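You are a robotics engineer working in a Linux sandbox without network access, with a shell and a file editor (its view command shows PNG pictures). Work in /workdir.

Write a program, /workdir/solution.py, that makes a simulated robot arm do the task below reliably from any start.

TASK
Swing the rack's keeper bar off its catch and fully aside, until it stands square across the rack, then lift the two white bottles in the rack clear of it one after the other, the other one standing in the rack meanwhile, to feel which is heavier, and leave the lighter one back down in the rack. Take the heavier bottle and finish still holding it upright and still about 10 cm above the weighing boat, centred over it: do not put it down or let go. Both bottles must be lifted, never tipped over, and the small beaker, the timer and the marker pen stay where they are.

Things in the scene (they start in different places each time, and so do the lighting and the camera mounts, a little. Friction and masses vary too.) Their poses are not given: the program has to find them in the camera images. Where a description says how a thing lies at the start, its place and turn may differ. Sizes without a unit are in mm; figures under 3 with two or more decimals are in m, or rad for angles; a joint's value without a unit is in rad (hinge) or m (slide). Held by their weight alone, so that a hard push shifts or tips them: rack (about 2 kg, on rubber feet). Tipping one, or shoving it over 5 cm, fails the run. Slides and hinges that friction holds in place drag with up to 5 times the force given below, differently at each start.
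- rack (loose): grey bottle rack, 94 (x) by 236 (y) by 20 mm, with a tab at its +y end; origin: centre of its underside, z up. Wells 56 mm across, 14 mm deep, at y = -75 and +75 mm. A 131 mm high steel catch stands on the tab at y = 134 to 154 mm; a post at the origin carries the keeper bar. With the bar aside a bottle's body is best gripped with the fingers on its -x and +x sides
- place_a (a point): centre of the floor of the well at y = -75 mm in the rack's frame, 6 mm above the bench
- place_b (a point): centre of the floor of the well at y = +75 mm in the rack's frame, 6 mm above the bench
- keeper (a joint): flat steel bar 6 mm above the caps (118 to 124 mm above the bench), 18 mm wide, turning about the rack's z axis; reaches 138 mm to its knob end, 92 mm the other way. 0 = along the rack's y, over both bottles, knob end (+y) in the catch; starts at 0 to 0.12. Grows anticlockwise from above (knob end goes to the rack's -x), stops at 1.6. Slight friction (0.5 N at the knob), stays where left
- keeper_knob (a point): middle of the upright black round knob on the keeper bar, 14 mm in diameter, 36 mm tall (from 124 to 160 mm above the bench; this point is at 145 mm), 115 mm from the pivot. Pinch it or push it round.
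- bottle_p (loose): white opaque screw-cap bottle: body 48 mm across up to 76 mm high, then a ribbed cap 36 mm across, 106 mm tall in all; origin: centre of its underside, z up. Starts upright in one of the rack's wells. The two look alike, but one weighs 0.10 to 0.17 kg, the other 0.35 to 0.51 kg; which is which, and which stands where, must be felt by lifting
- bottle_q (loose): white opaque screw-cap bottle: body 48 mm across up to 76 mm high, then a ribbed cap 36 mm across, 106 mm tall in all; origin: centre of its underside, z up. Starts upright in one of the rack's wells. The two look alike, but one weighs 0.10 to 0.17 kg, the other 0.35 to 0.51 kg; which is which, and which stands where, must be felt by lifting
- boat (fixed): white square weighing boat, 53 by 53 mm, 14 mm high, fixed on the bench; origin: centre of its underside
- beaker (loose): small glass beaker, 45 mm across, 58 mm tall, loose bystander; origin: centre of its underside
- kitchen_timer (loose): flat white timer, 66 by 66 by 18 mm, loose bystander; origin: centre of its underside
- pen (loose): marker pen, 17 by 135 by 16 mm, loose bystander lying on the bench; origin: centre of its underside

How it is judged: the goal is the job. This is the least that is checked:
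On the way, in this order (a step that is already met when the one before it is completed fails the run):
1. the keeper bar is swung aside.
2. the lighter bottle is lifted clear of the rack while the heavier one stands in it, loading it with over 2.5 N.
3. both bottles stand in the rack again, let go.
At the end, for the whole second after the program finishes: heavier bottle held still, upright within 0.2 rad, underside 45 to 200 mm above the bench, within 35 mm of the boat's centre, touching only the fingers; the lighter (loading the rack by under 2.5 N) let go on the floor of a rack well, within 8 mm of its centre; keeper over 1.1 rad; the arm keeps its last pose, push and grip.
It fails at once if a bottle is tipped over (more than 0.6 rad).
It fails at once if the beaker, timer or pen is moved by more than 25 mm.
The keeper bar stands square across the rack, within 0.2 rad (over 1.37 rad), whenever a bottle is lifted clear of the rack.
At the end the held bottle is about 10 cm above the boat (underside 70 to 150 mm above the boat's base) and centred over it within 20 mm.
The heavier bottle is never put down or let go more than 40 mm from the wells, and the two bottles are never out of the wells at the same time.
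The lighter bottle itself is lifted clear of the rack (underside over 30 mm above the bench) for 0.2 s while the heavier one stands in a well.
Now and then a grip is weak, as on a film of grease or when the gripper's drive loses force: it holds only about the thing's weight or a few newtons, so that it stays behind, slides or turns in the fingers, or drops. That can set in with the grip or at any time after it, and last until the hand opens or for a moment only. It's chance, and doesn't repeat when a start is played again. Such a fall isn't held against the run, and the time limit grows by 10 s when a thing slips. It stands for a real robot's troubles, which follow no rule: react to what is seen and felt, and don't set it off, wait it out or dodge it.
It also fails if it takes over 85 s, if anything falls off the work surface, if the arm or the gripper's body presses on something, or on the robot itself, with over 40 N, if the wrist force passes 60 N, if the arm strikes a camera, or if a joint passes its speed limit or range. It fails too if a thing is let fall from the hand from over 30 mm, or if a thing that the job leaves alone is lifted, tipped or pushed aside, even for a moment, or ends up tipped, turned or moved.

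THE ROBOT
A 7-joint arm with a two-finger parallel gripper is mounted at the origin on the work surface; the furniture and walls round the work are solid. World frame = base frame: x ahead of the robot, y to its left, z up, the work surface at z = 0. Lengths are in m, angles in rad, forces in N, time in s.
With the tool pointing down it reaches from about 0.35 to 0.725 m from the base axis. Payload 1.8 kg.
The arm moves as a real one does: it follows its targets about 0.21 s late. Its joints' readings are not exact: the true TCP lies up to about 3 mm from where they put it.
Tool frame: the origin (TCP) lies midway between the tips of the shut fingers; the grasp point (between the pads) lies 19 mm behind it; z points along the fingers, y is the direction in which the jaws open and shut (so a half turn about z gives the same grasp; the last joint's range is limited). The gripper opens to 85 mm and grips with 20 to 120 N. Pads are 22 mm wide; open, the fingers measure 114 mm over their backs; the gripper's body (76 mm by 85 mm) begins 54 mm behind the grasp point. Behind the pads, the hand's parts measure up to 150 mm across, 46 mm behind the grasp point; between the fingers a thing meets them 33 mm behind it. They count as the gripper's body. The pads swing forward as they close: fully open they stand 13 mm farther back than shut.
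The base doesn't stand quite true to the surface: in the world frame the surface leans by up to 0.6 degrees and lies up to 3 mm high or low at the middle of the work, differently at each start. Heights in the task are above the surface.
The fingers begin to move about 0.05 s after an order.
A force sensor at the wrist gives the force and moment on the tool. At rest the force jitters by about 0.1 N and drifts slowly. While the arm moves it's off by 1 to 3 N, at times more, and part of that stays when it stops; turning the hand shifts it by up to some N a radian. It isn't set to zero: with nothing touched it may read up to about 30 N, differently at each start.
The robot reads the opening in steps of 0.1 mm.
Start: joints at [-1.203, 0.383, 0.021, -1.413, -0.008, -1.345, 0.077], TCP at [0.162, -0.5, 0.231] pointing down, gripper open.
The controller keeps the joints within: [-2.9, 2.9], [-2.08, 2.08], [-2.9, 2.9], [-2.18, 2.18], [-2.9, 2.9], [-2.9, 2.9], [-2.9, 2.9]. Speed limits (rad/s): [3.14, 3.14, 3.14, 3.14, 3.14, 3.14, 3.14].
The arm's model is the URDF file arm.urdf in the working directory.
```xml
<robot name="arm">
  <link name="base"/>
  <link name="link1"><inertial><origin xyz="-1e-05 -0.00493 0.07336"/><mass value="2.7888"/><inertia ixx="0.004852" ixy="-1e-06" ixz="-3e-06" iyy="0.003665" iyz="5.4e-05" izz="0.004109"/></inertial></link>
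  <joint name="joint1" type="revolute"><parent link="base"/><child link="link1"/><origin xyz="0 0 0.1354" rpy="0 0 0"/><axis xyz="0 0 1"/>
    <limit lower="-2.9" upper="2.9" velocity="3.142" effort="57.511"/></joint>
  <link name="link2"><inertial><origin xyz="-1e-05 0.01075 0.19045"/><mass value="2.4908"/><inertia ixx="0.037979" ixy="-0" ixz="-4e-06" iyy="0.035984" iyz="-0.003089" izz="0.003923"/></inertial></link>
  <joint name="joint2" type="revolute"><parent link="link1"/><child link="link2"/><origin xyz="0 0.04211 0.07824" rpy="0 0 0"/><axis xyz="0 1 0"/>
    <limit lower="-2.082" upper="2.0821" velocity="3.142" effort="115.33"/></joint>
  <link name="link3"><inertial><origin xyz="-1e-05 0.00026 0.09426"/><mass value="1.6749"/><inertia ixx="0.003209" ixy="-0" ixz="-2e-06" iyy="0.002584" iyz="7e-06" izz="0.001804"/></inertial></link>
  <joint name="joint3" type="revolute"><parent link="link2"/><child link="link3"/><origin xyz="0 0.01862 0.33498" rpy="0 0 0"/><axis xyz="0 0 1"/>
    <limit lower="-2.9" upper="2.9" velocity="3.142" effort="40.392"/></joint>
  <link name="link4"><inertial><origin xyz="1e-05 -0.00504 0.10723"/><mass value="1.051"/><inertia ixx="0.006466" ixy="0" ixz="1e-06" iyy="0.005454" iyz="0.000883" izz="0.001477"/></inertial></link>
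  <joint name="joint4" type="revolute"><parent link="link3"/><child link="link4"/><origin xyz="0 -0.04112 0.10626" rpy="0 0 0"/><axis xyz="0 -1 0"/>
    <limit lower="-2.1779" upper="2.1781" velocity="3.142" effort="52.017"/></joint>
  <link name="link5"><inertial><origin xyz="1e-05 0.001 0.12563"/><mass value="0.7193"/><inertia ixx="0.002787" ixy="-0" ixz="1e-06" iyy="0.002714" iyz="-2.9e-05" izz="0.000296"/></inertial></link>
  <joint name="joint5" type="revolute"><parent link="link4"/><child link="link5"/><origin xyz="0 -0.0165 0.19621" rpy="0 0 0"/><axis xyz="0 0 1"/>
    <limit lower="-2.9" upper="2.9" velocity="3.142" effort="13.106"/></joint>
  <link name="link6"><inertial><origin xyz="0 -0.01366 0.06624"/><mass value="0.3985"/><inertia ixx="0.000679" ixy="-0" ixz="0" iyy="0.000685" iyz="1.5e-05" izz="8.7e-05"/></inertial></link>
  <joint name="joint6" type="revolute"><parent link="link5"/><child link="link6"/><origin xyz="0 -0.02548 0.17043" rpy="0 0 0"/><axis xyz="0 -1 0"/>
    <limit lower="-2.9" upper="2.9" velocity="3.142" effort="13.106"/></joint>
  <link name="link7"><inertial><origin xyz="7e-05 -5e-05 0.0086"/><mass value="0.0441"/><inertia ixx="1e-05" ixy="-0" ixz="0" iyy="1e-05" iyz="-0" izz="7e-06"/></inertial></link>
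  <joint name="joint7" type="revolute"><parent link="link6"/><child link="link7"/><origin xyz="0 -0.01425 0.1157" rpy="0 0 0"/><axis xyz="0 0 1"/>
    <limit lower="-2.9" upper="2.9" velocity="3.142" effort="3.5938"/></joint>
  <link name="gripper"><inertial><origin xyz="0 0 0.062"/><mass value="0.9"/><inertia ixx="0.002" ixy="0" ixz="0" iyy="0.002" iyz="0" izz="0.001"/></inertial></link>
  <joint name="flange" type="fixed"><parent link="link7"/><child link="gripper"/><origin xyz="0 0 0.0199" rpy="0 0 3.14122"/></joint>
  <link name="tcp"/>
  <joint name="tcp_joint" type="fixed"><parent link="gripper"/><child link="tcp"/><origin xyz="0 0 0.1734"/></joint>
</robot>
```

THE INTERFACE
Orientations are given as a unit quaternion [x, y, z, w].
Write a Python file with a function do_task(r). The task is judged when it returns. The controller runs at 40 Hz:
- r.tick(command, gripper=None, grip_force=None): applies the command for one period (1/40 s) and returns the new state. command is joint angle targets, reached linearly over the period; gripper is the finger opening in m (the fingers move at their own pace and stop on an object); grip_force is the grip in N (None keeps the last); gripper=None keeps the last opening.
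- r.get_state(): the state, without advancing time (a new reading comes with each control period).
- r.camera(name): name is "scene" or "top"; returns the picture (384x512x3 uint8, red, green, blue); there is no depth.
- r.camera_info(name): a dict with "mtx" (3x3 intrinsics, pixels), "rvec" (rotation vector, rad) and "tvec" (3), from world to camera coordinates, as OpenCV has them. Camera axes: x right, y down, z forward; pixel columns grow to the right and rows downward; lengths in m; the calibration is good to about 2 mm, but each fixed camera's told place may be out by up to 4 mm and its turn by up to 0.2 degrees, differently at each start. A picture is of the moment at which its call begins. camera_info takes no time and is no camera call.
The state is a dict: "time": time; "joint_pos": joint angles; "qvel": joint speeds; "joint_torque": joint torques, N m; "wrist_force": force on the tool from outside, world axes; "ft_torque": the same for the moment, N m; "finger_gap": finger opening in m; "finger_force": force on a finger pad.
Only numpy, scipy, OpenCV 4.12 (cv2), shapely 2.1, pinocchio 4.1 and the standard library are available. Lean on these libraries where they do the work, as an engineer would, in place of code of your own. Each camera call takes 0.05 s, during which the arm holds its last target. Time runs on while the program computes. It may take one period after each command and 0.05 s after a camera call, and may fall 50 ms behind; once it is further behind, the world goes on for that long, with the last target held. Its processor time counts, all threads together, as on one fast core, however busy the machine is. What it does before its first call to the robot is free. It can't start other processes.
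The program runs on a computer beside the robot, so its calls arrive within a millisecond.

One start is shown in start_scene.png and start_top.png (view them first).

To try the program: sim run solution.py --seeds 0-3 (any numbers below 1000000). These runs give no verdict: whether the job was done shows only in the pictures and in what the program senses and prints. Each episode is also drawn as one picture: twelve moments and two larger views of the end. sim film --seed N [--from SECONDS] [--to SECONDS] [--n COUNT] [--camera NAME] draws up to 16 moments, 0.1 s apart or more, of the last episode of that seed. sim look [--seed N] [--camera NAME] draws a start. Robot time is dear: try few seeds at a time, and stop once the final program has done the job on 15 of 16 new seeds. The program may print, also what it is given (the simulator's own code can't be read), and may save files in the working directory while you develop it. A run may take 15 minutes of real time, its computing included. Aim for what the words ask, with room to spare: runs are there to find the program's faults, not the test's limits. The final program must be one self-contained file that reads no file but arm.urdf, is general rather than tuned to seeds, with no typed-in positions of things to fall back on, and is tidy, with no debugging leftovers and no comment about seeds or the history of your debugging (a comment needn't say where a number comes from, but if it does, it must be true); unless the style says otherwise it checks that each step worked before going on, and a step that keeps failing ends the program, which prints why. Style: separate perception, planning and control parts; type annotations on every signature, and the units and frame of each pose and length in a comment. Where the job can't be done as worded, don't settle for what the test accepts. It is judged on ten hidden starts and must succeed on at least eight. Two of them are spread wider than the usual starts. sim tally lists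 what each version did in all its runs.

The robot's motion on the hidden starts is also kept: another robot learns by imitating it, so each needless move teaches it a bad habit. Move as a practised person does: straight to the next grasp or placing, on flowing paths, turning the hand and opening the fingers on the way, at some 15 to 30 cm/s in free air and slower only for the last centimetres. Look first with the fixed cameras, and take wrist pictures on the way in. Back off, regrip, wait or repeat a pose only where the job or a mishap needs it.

View /workdir/start_scene.png

View /workdir/start_top.png

```bash
cd /workdir; ls -la; cat arm.urdf | head -50; sim --help; which sim python python3; nproc
```

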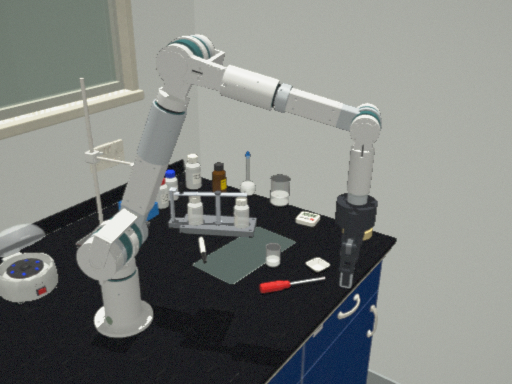

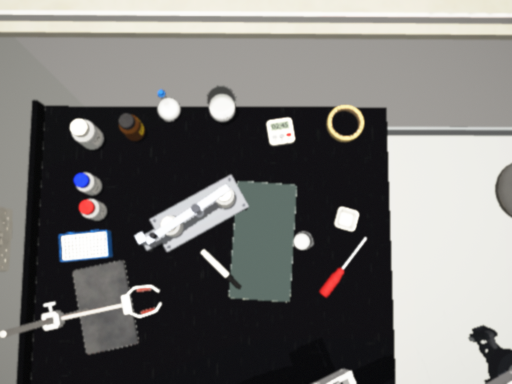

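```text
total 508
drwxr-xr-x  3 agent agent   4096 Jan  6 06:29 .
drwxr-xr-x 23 root  root    4096 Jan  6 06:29 ..
-rw-r--r--  1 agent agent   3451 Jan  1  1970 arm.urdf
drwxr-xr-x  2 agent agent   4096 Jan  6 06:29 pics
-rw-r--r--  1 agent agent 306061 Jan  1  1970 start_scene.png
-rw-r--r--  1 agent agent 196460 Jan  1  1970 start_top.png
<robot name="arm">
  <link name="base"/>
  <link name="link1"><inertial><origin xyz="-1e-05 -0.00493 0.07336"/><mass value="2.7888"/><inertia ixx="0.004852" ixy="-1e-06" ixz="-3e-06" iyy="0.003665" iyz="5.4e-05" izz="0.004109"/></inertial></link>
  <joint name="joint1" type="revolute"><parent link="base"/><child link="link1"/><origin xyz="0 0 0.1354" rpy="0 0 0"/><axis xyz="0 0 1"/>
    <limit lower="-2.9" upper="2.9" velocity="3.142" effort="57.511"/></joint>
  <link name="link2"><inertial><origin xyz="-1e-05 0.01075 0.19045"/><mass value="2.4908"/><inertia ixx="0.037979" ixy="-0" ixz="-4e-06" iyy="0.035984" iyz="-0.003089" izz="0.003923"/></inertial></link>
  <joint name="joint2" type="revolute"><parent link="link1"/><child link="link2"/><origin xyz="0 0.04211 0.07824" rpy="0 0 0"/><axis xyz="0 1 0"/>
    <limit lower="-2.082" upper="2.0821" velocity="3.142" effort="115.33"/></joint>
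  <link name="link3"><inertial><origin xyz="-1e-05 0.00026 0.09426"/><mass value="1.6749"/><inertia ixx="0.003209" ixy="-0" ixz="-2e-06" iyy="0.002584" iyz="7e-06" izz="0.001804"/></inertial></link>
  <joint name="joint3" type="revolute"><parent link="link2"/><child link="link3"/><origin xyz="0 0.01862 0.33498" rpy="0 0 0"/><axis xyz="0 0 1"/>
    <limit lower="-2.9" upper="2.9" velocity="3.142" effort="40.392"/></joint>
  <link name="link4"><inertial><origin xyz="1e-05 -0.00504 0.10723"/><mass value="1.051"/><inertia ixx="0.006466" ixy="0" ixz="1e-06" iyy="0.005454" iyz="0.000883" izz="0.001477"/></inertial></link>
  <joint name="joint4" type="revolute"><parent link="link3"/><child link="link4"/><origin xyz="0 -0.04112 0.10626" rpy="0 0 0"/><axis xyz="0 -1 0"/>
    <limit lower="-2.1779" upper="2.1781" velocity="3.142" effort="52.017"/></joint>
  <link name="link5"><inertial><origin xyz="1e-05 0.001 0.12563"/><mass value="0.7193"/><inertia ixx="0.002787" ixy="-0" ixz="1e-06" iyy="0.002714" iyz="-2.9e-05" izz="0.000296"/></inertial></link>
  <joint name="joint5" type="revolute"><parent link="link4"/><child link="link5"/><origin xyz="0 -0.0165 0.19621" rpy="0 0 0"/><axis xyz="0 0 1"/>
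    <limit lower="-2.9" upper="2.9" velocity="3.142" effort="13.106"/></joint>
  <link name="link6"><inertial><origin xyz="0 -0.01366 0.06624"/><mass value="0.3985"/><inertia ixx="0.000679" ixy="-0" ixz="0" iyy="0.000685" iyz="1.5e-05" izz="8.7e-05"/></inertial></link>
  <joint name="joint6" type="revolute"><parent link="link5"/><child link="link6"/><origin xyz="0 -0.02548 0.17043" rpy="0 0 0"/><axis xyz="0 -1 0"/>
    <limit lower="-2.9" upper="2.9" velocity="3.142" effort="13.106"/></joint>
  <link name="link7"><inertial><origin xyz="7e-05 -5e-05 0.0086"/><mass value="0.0441"/><inertia ixx="1e-05" ixy="-0" ixz="0" iyy="1e-05" iyz="-0" izz="7e-06"/></inertial></link>
  <joint name="joint7" type="revolute"><parent link="link6"/><child link="link7"/><origin xyz="0 -0.01425 0.1157" rpy="0 0 0"/><axis xyz="0 0 1"/>
    <limit lower="-2.9" upper="2.9" velocity="3.142" effort="3.5938"/></joint>
  <link name="gripper"><inertial><origin xyz="0 0 0.062"/><mass value="0.9"/><inertia ixx="0.002" ixy="0" ixz="0" iyy="0.002" iyz="0" izz="0.001"/></inertial></link>
  <joint name="flange" type="fixed"><parent link="link7"/><child link="gripper"/><origin xyz="0 0 0.0199" rpy="0 0 3.14122"/></joint>
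  <link name="tcp"/>
  <joint name="tcp_joint" type="fixed"><parent link="gripper"/><child link="tcp"/><origin xyz="0 0 0.1734"/></joint>
</robot>usage: sim [-h] {run,look,film,tally} ...

positional arguments:
  {run,look,film,tally}

options:
  -h, --help            show this help message and exit
/bin/sim
/bin/python
/bin/python3
4
```

```bash
cd /workdir; for c in run look film tally; do sim $c --help; done; ls pics; python -c "
import cv2; print(cv2.imread('start_top.png').shape)"; sim look --seed 1; ls pics
```

```text
usage: sim run [-h] [--seeds SEEDS] [--film] program

positional arguments:
  program

options:
  -h, --help     show this help message and exit
  --seeds SEEDS
  --film
usage: sim look [-h] [--seed SEED] [--camera CAMERA]

options:
  -h, --help       show this help message and exit
  --seed SEED
  --camera CAMERA
usage: sim film [-h] [--seed SEED] [--from START] [--to STOP] [--n N]
                [--camera CAMERA]

options:
  -h, --help       show this help message and exit
  --seed SEED
  --from START
  --to STOP
  --n N
  --camera CAMERA
usage: sim tally [-h] [program]

positional arguments:
  program

options:
  -h, --help  show this help message and exit
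(384, 512, 3)
picture: /workdir/pics/look_1.png
look_1.png
```

View /workdir/pics/look_1.png

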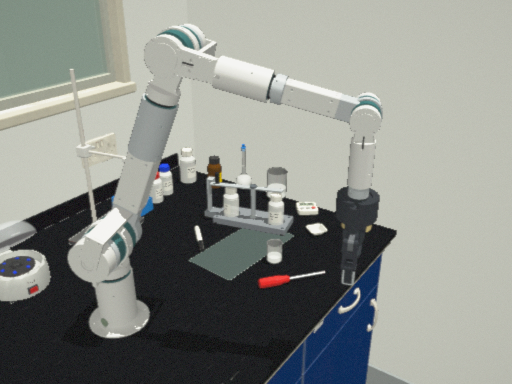

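```bash
cd /workdir; mkdir -p dev data; cat > dev/capture.py <<'E'
import numpy as np, pickle, time, os
def do_task(r):
    d={}
    for c in ("top","scene"):
        d[c]=r.camera(c); d[c+"_info"]=r.camera_info(c)
    d["top2"]=r.camera("top")
    d["state"]=r.get_state()
    n=len(os.listdir("/workdir/data"))
    pickle.dump(d,open("/workdir/data/cap_%d.pkl"%time.time_ns(),"wb"))
    print(d["top_info"],d["scene_info"],d["state"])
E
time sim run dev/capture.py --seeds 0-1; ls data pics
```

```text
seed 0: ran (1.45 s)
  peaks (forces smoothed over 0.04 s; joint_speed as a share of its limit): {'wrist_N': 0.04, 'joint_speed': 0.0}
  printed:
    {'mtx': array([[554.91157146,   0.        , 254.22739002],
           [  0.        , 554.91157146, 189.95657752],
           [  0.        ,   0.        ,   1.        ]]), 'rvec': array([ 2.15803943, -2.14974801,  0.1333505 ]), 'tvec': array([-0.00431726,  0.5436351 ,  1.35734493])} {'mtx': array([[519.47761566,   0.        , 252.32553233],
           [  0.        , 519.47761566, 196.44432747],
           [  0.        ,   0.        ,   1.        ]]), 'rvec': array([ 1.82352762, -0.98457699,  0.57373252]), 'tvec': array([-0.31206006,  0.28313038,  1.25143738])} {'time': 0.15, 'joint_pos': array([-1.19996359,  0.38331674,  0.02572013, -1.41723895,  0.00405289,
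           -1.34624677,  0.0722754 ]), 'qvel': array([-2.36802589e-03, -1.14674801e-03,  4.47764911e-05, -1.55162176e-03,
           -8.38584624e-04, -1.09055191e-03,  1.54766488e-03]), 'joint_torque': array([-2.03384382e-01, -2.21706785e+01, -8.52588203e-01,  7.34420113e+00,
           -3.88543403e-01, -8.81302613e-02,  5.72761409e-03]), 'wrist_force': array([ 2.3818119 ,  4.23817888, -6.99647032]), 'ft_torque': array([ 0.13093852, -0.02531359,  0.04462961]), 'finger_force': 0.0, 'finger_gap': 0.085432}
seed 1: ran (1.45 s)
  peaks (forces smoothed over 0.04 s; joint_speed as a share of its limit): {'wrist_N': 0.36, 'joint_speed': 0.02}
  printed:
    {'mtx': array([[554.91157146,   0.        , 254.22739002],
           [  0.        , 554.91157146, 189.95657752],
           [  0.        ,   0.        ,   1.        ]]), 'rvec': array([ 2.15588666, -2.19708122,  0.11118356]), 'tvec': array([-0.01257238,  0.51221195,  1.36849455])} {'mtx': array([[519.47761566,   0.        , 252.32553233],
           [  0.        , 519.47761566, 196.44432747],
           [  0.        ,   0.        ,   1.        ]]), 'rvec': array([ 1.84611613, -0.96638252,  0.58913496]), 'tvec': array([-0.31606609,  0.29253784,  1.2324102 ])} {'time': 0.15, 'joint_pos': array([-1.20524894,  0.38897345,  0.02557655, -1.41353411,  0.00312589,
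           -1.34541589,  0.0763671 ]), 'qvel': array([-0.0022951 ,  0.00086154, -0.00145547,  0.00094329, -0.01866995,
            0.00084607,  0.00027742]), 'joint_torque': array([ 2.07834889e-01, -1.73897511e+01, -7.41469355e-01,  1.07300538e+01,
           -3.56279311e-01,  1.29017240e-03, -1.59566276e-03]), 'wrist_force': array([ 0.45332696, -3.7517297 , -1.70548437]), 'ft_torque': array([ 0.01365287, -0.0001858 ,  0.00012593]), 'finger_force': 0.0, 'finger_gap': 0.085432}
2 run
data:
cap_1799217031798816575.pkl
cap_1799217033055493139.pkl

pics:
look_1.png

real	0m6.456s
user	0m0.053s
sys	0m0.013s
```

```bash
cd /workdir; sim run dev/capture.py --seeds 2-19 | grep -c ran; cat > dev/mont.py <<'E'
import pickle,glob,cv2,numpy as np
D=[pickle.load(open(f,'rb')) for f in sorted(glob.glob('data/cap*.pkl'))]
def mont(ims,n): return np.vstack([np.hstack(ims[i:i+n]) for i in range(0,len(ims),n)])
cv2.imwrite('pics/m_top.png',mont([d['top'][70:340,40:420,::-1] for d in D],5))
cv2.imwrite('pics/m_scene.png',mont([d['scene'][120:330,80:420,::-1] for d in D],5))
d=D[0]
cv2.imwrite('pics/z_top.png',cv2.resize(d['top'][150:290,110:380,::-1],None,fx=5,fy=5,interpolation=cv2.INTER_NEAREST))
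cv2.imwrite('pics/z_scene.png',cv2.resize(d['scene'][150:290,130:360,::-1],None,fx=6,fy=6,interpolation=cv2.INTER_NEAREST))
for d in D:
  for c in('top','scene'):
    R=cv2.Rodrigues(d[c+'_info']['rvec'])[0]; print(np.round(-R.T@d[c+'_info']['tvec'],3),end=' ')
  print(np.std(d['top'].astype(float)-d['top2']))
E
python dev/mont.py
```

View /workdir/pics/m_top.png

View /workdir/pics/m_scene.png

View /workdir/pics/z_top.png

View /workdir/pics/z_scene.png

```text
18
[ 0.381 -0.01   1.411] [-0.612 -0.823  0.808] 1.1246290660431277
[ 0.367 -0.008  1.415] [-0.634 -0.845  0.792] 0.8130161612671676
[ 0.355 -0.022  1.428] [-0.638 -0.834  0.792] 1.0532392706626854
[ 0.351 -0.028  1.435] [-0.64  -0.848  0.795] 0.9095720308851624
[ 0.379 -0.01   1.411] [-0.618 -0.819  0.829] 0.9911650581729272
[ 0.345 -0.025  1.436] [-0.628 -0.821  0.788] 0.9696615705114447
[ 0.364 -0.013  1.407] [-0.652 -0.842  0.781] 1.2161230258824245
[ 0.363 -0.034  1.44 ] [-0.611 -0.816  0.828] 0.9659977769382759
[ 0.348 -0.004  1.427] [-0.648 -0.822  0.819] 0.937789908468048
[ 0.35  -0.013  1.433] [-0.631 -0.807  0.805] 1.5189471214819565
[ 0.367 -0.02   1.442] [-0.642 -0.825  0.799] 0.9763302149537184
[ 0.341 -0.009  1.403] [-0.65  -0.815  0.811] 0.8675461021033231
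[ 0.341 -0.013  1.439] [-0.623 -0.824  0.808] 1.0305080963270434
[ 0.376 -0.031  1.416] [-0.624 -0.827  0.801] 0.793426611502873
[ 0.338 -0.013  1.406] [-0.632 -0.824  0.791] 0.891420117391437
[ 0.363 -0.016  1.406] [-0.629 -0.843  0.79 ] 1.1311599092788467
[ 0.344 -0.038  1.402] [-0.654 -0.834  0.782] 0.8613514698745531
[ 0.346 -0.011  1.44 ] [-0.637 -0.844  0.821] 0.8693943466909608
[ 0.327 -0.026  1.434] [-0.635 -0.83   0.807] 0.8850929911112552
[ 0.34  -0.03   1.435] [-0.634 -0.852  0.8  ] 0.8892948027401869
```

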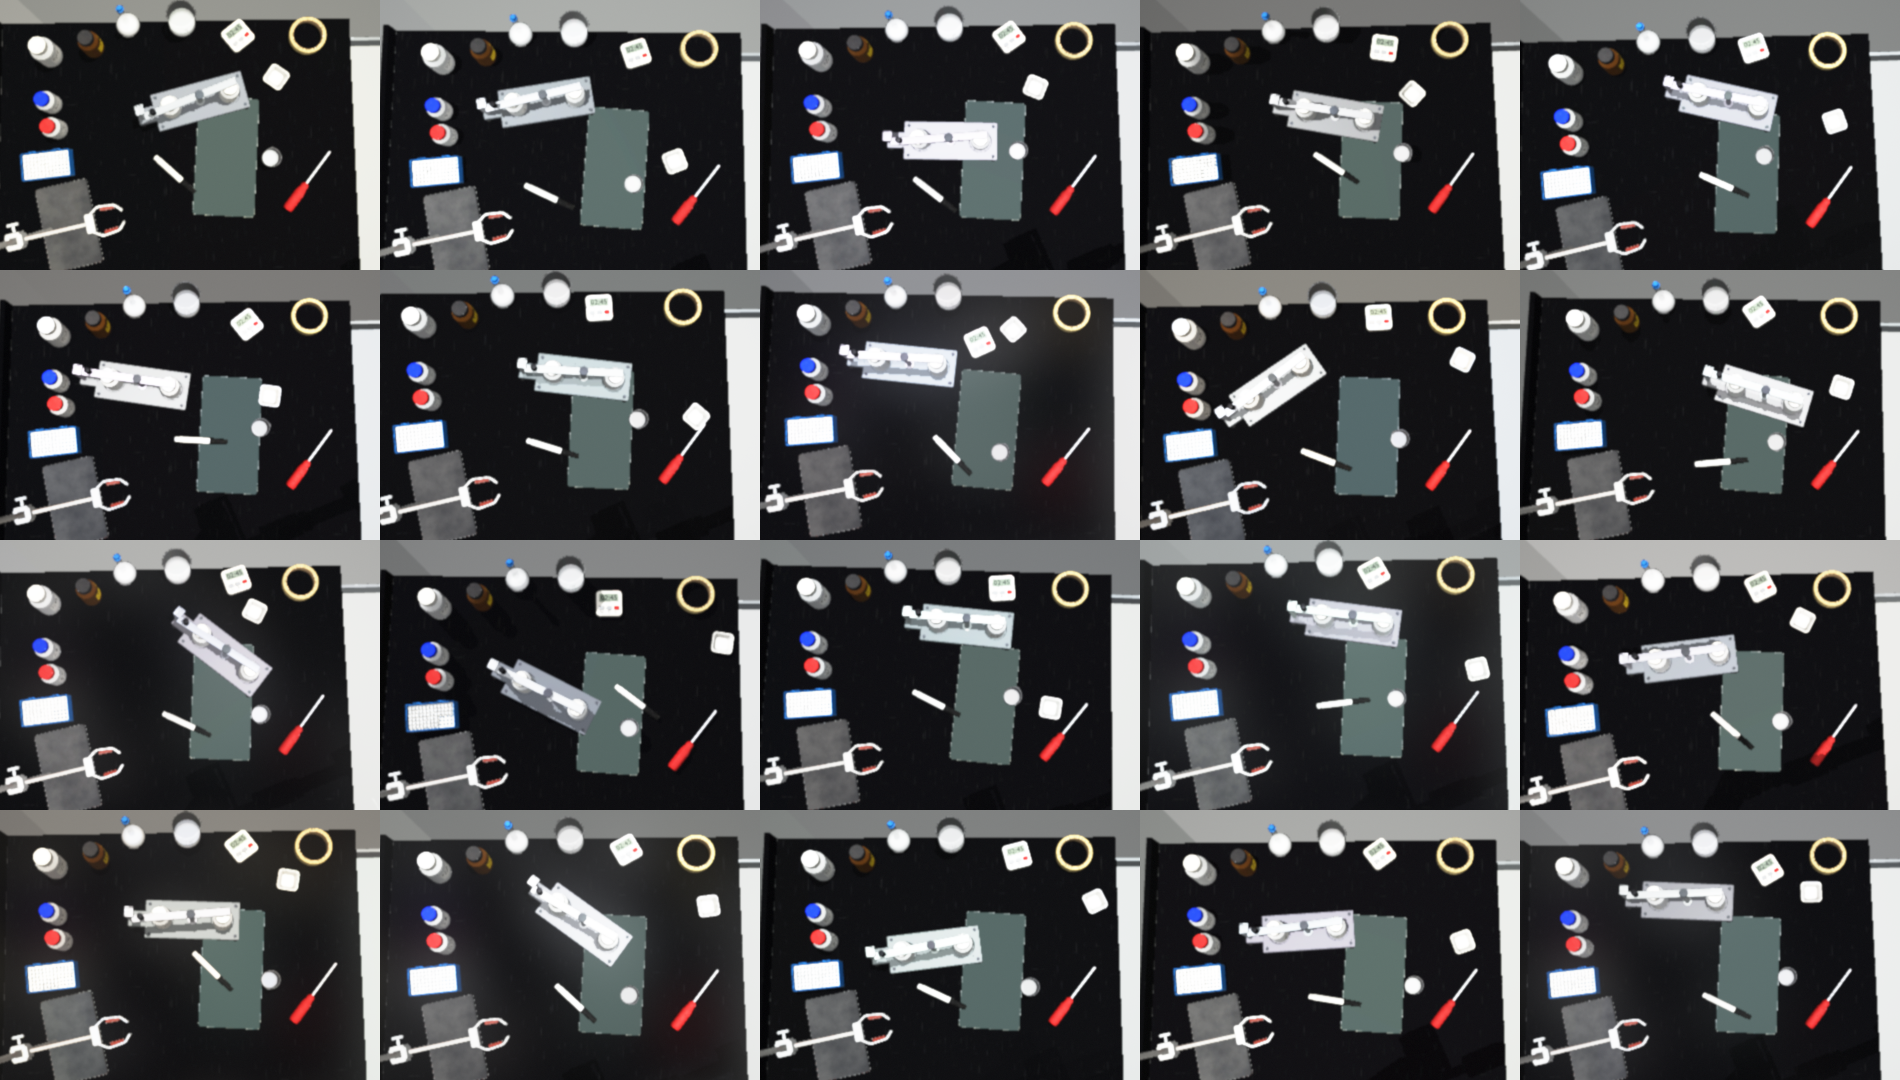

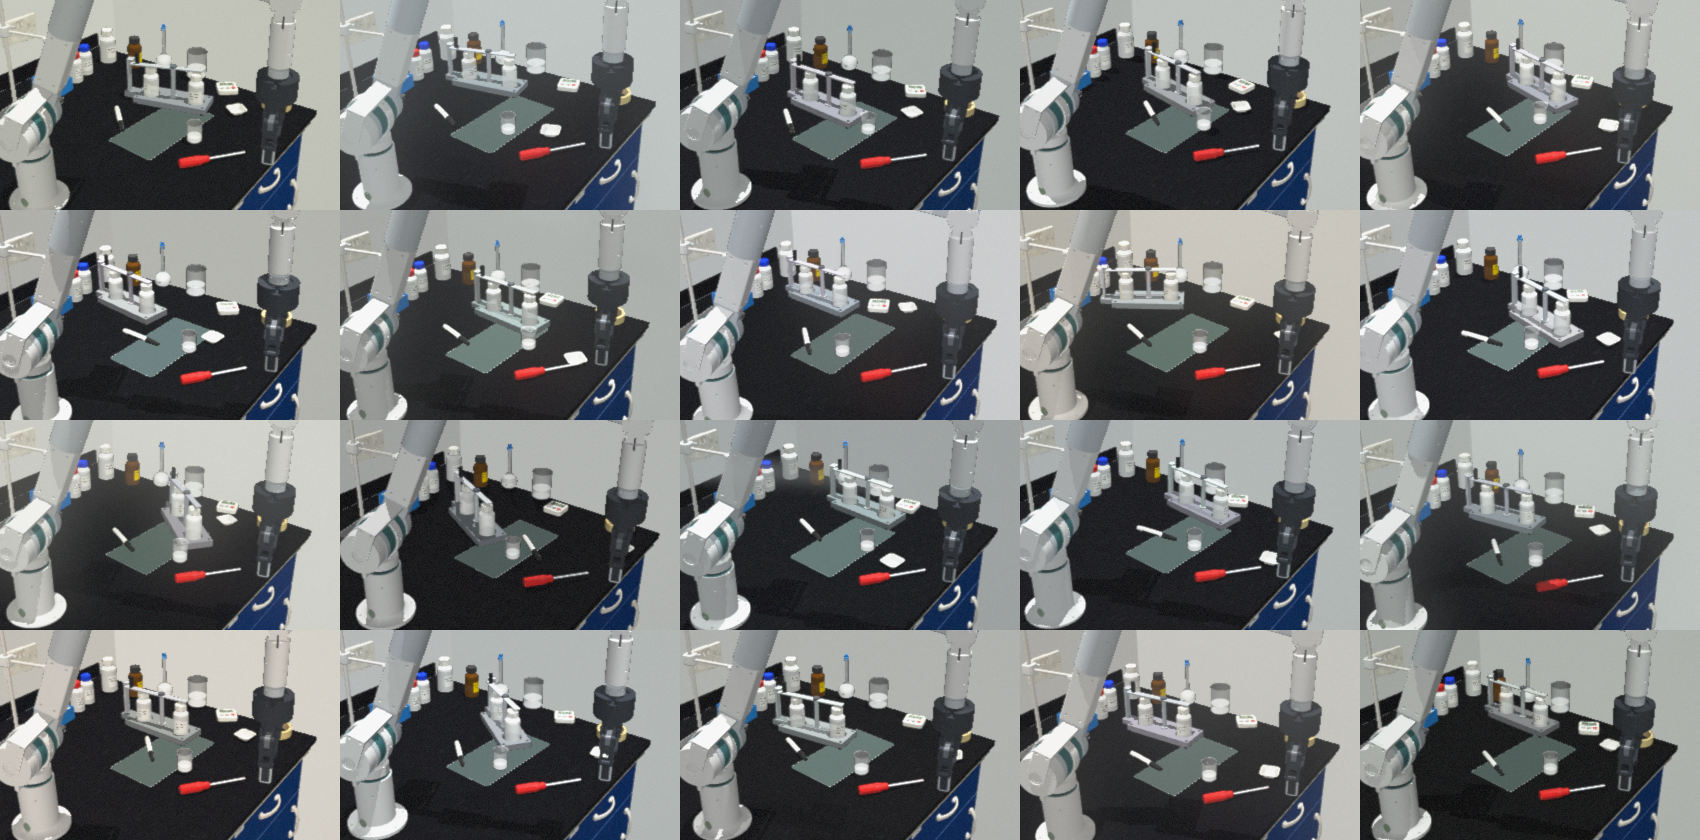

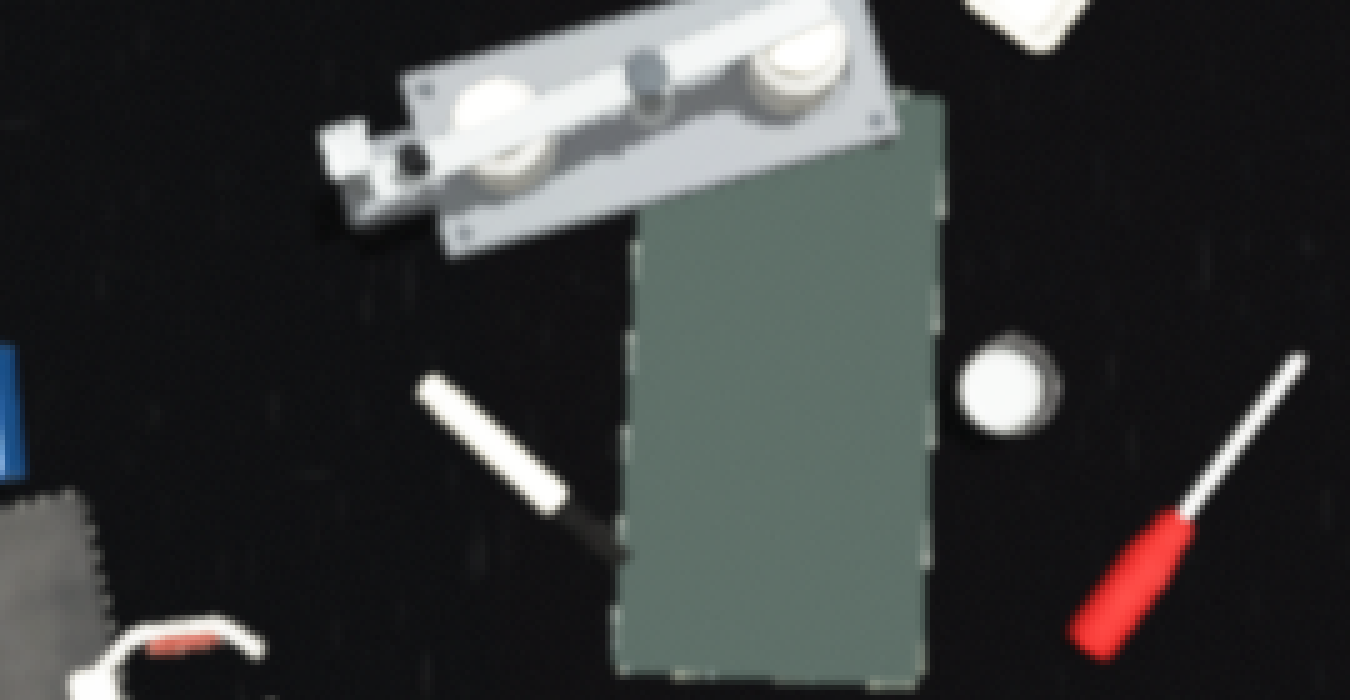

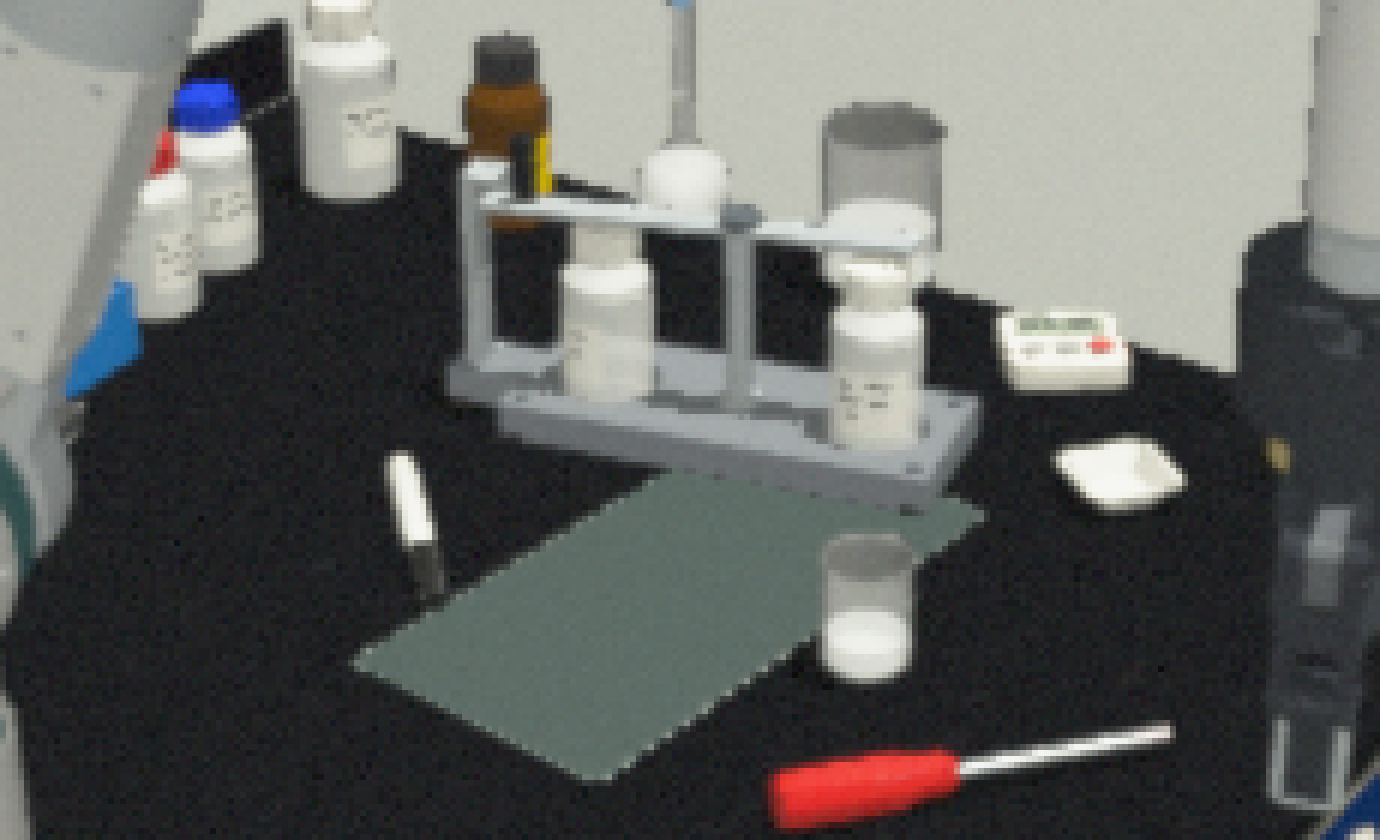

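```bash
cd /workdir; cat > dev/ortho.py <<'E'
import pickle,glob,cv2,numpy as np
D=[pickle.load(open(f,'rb')) for f in sorted(glob.glob('data/cap*.pkl'))]
def ortho(d,z,res=0.001):
    i=d['top_info'];R=cv2.Rodrigues(i['rvec'])[0];P=i['mtx']@np.c_[R,i['tvec']]
    A=np.array([[0,-res,0.85],[-res,0,0.5],[0,0,z],[0,0,1]])
    return cv2.warpPerspective(d['top'],P@A,(int(0.95/res),int(0.7/res)),flags=cv2.WARP_INVERSE_MAP|cv2.INTER_CUBIC)
ims=[ortho(D[k],0.02)[:,:,::-1] for k in (6,8,11,3)]
cv2.imwrite('pics/o.png',np.vstack([np.hstack(ims[:2]),np.hstack(ims[2:])]))
E
python dev/ortho.py
```

View /workdir/pics/o.png

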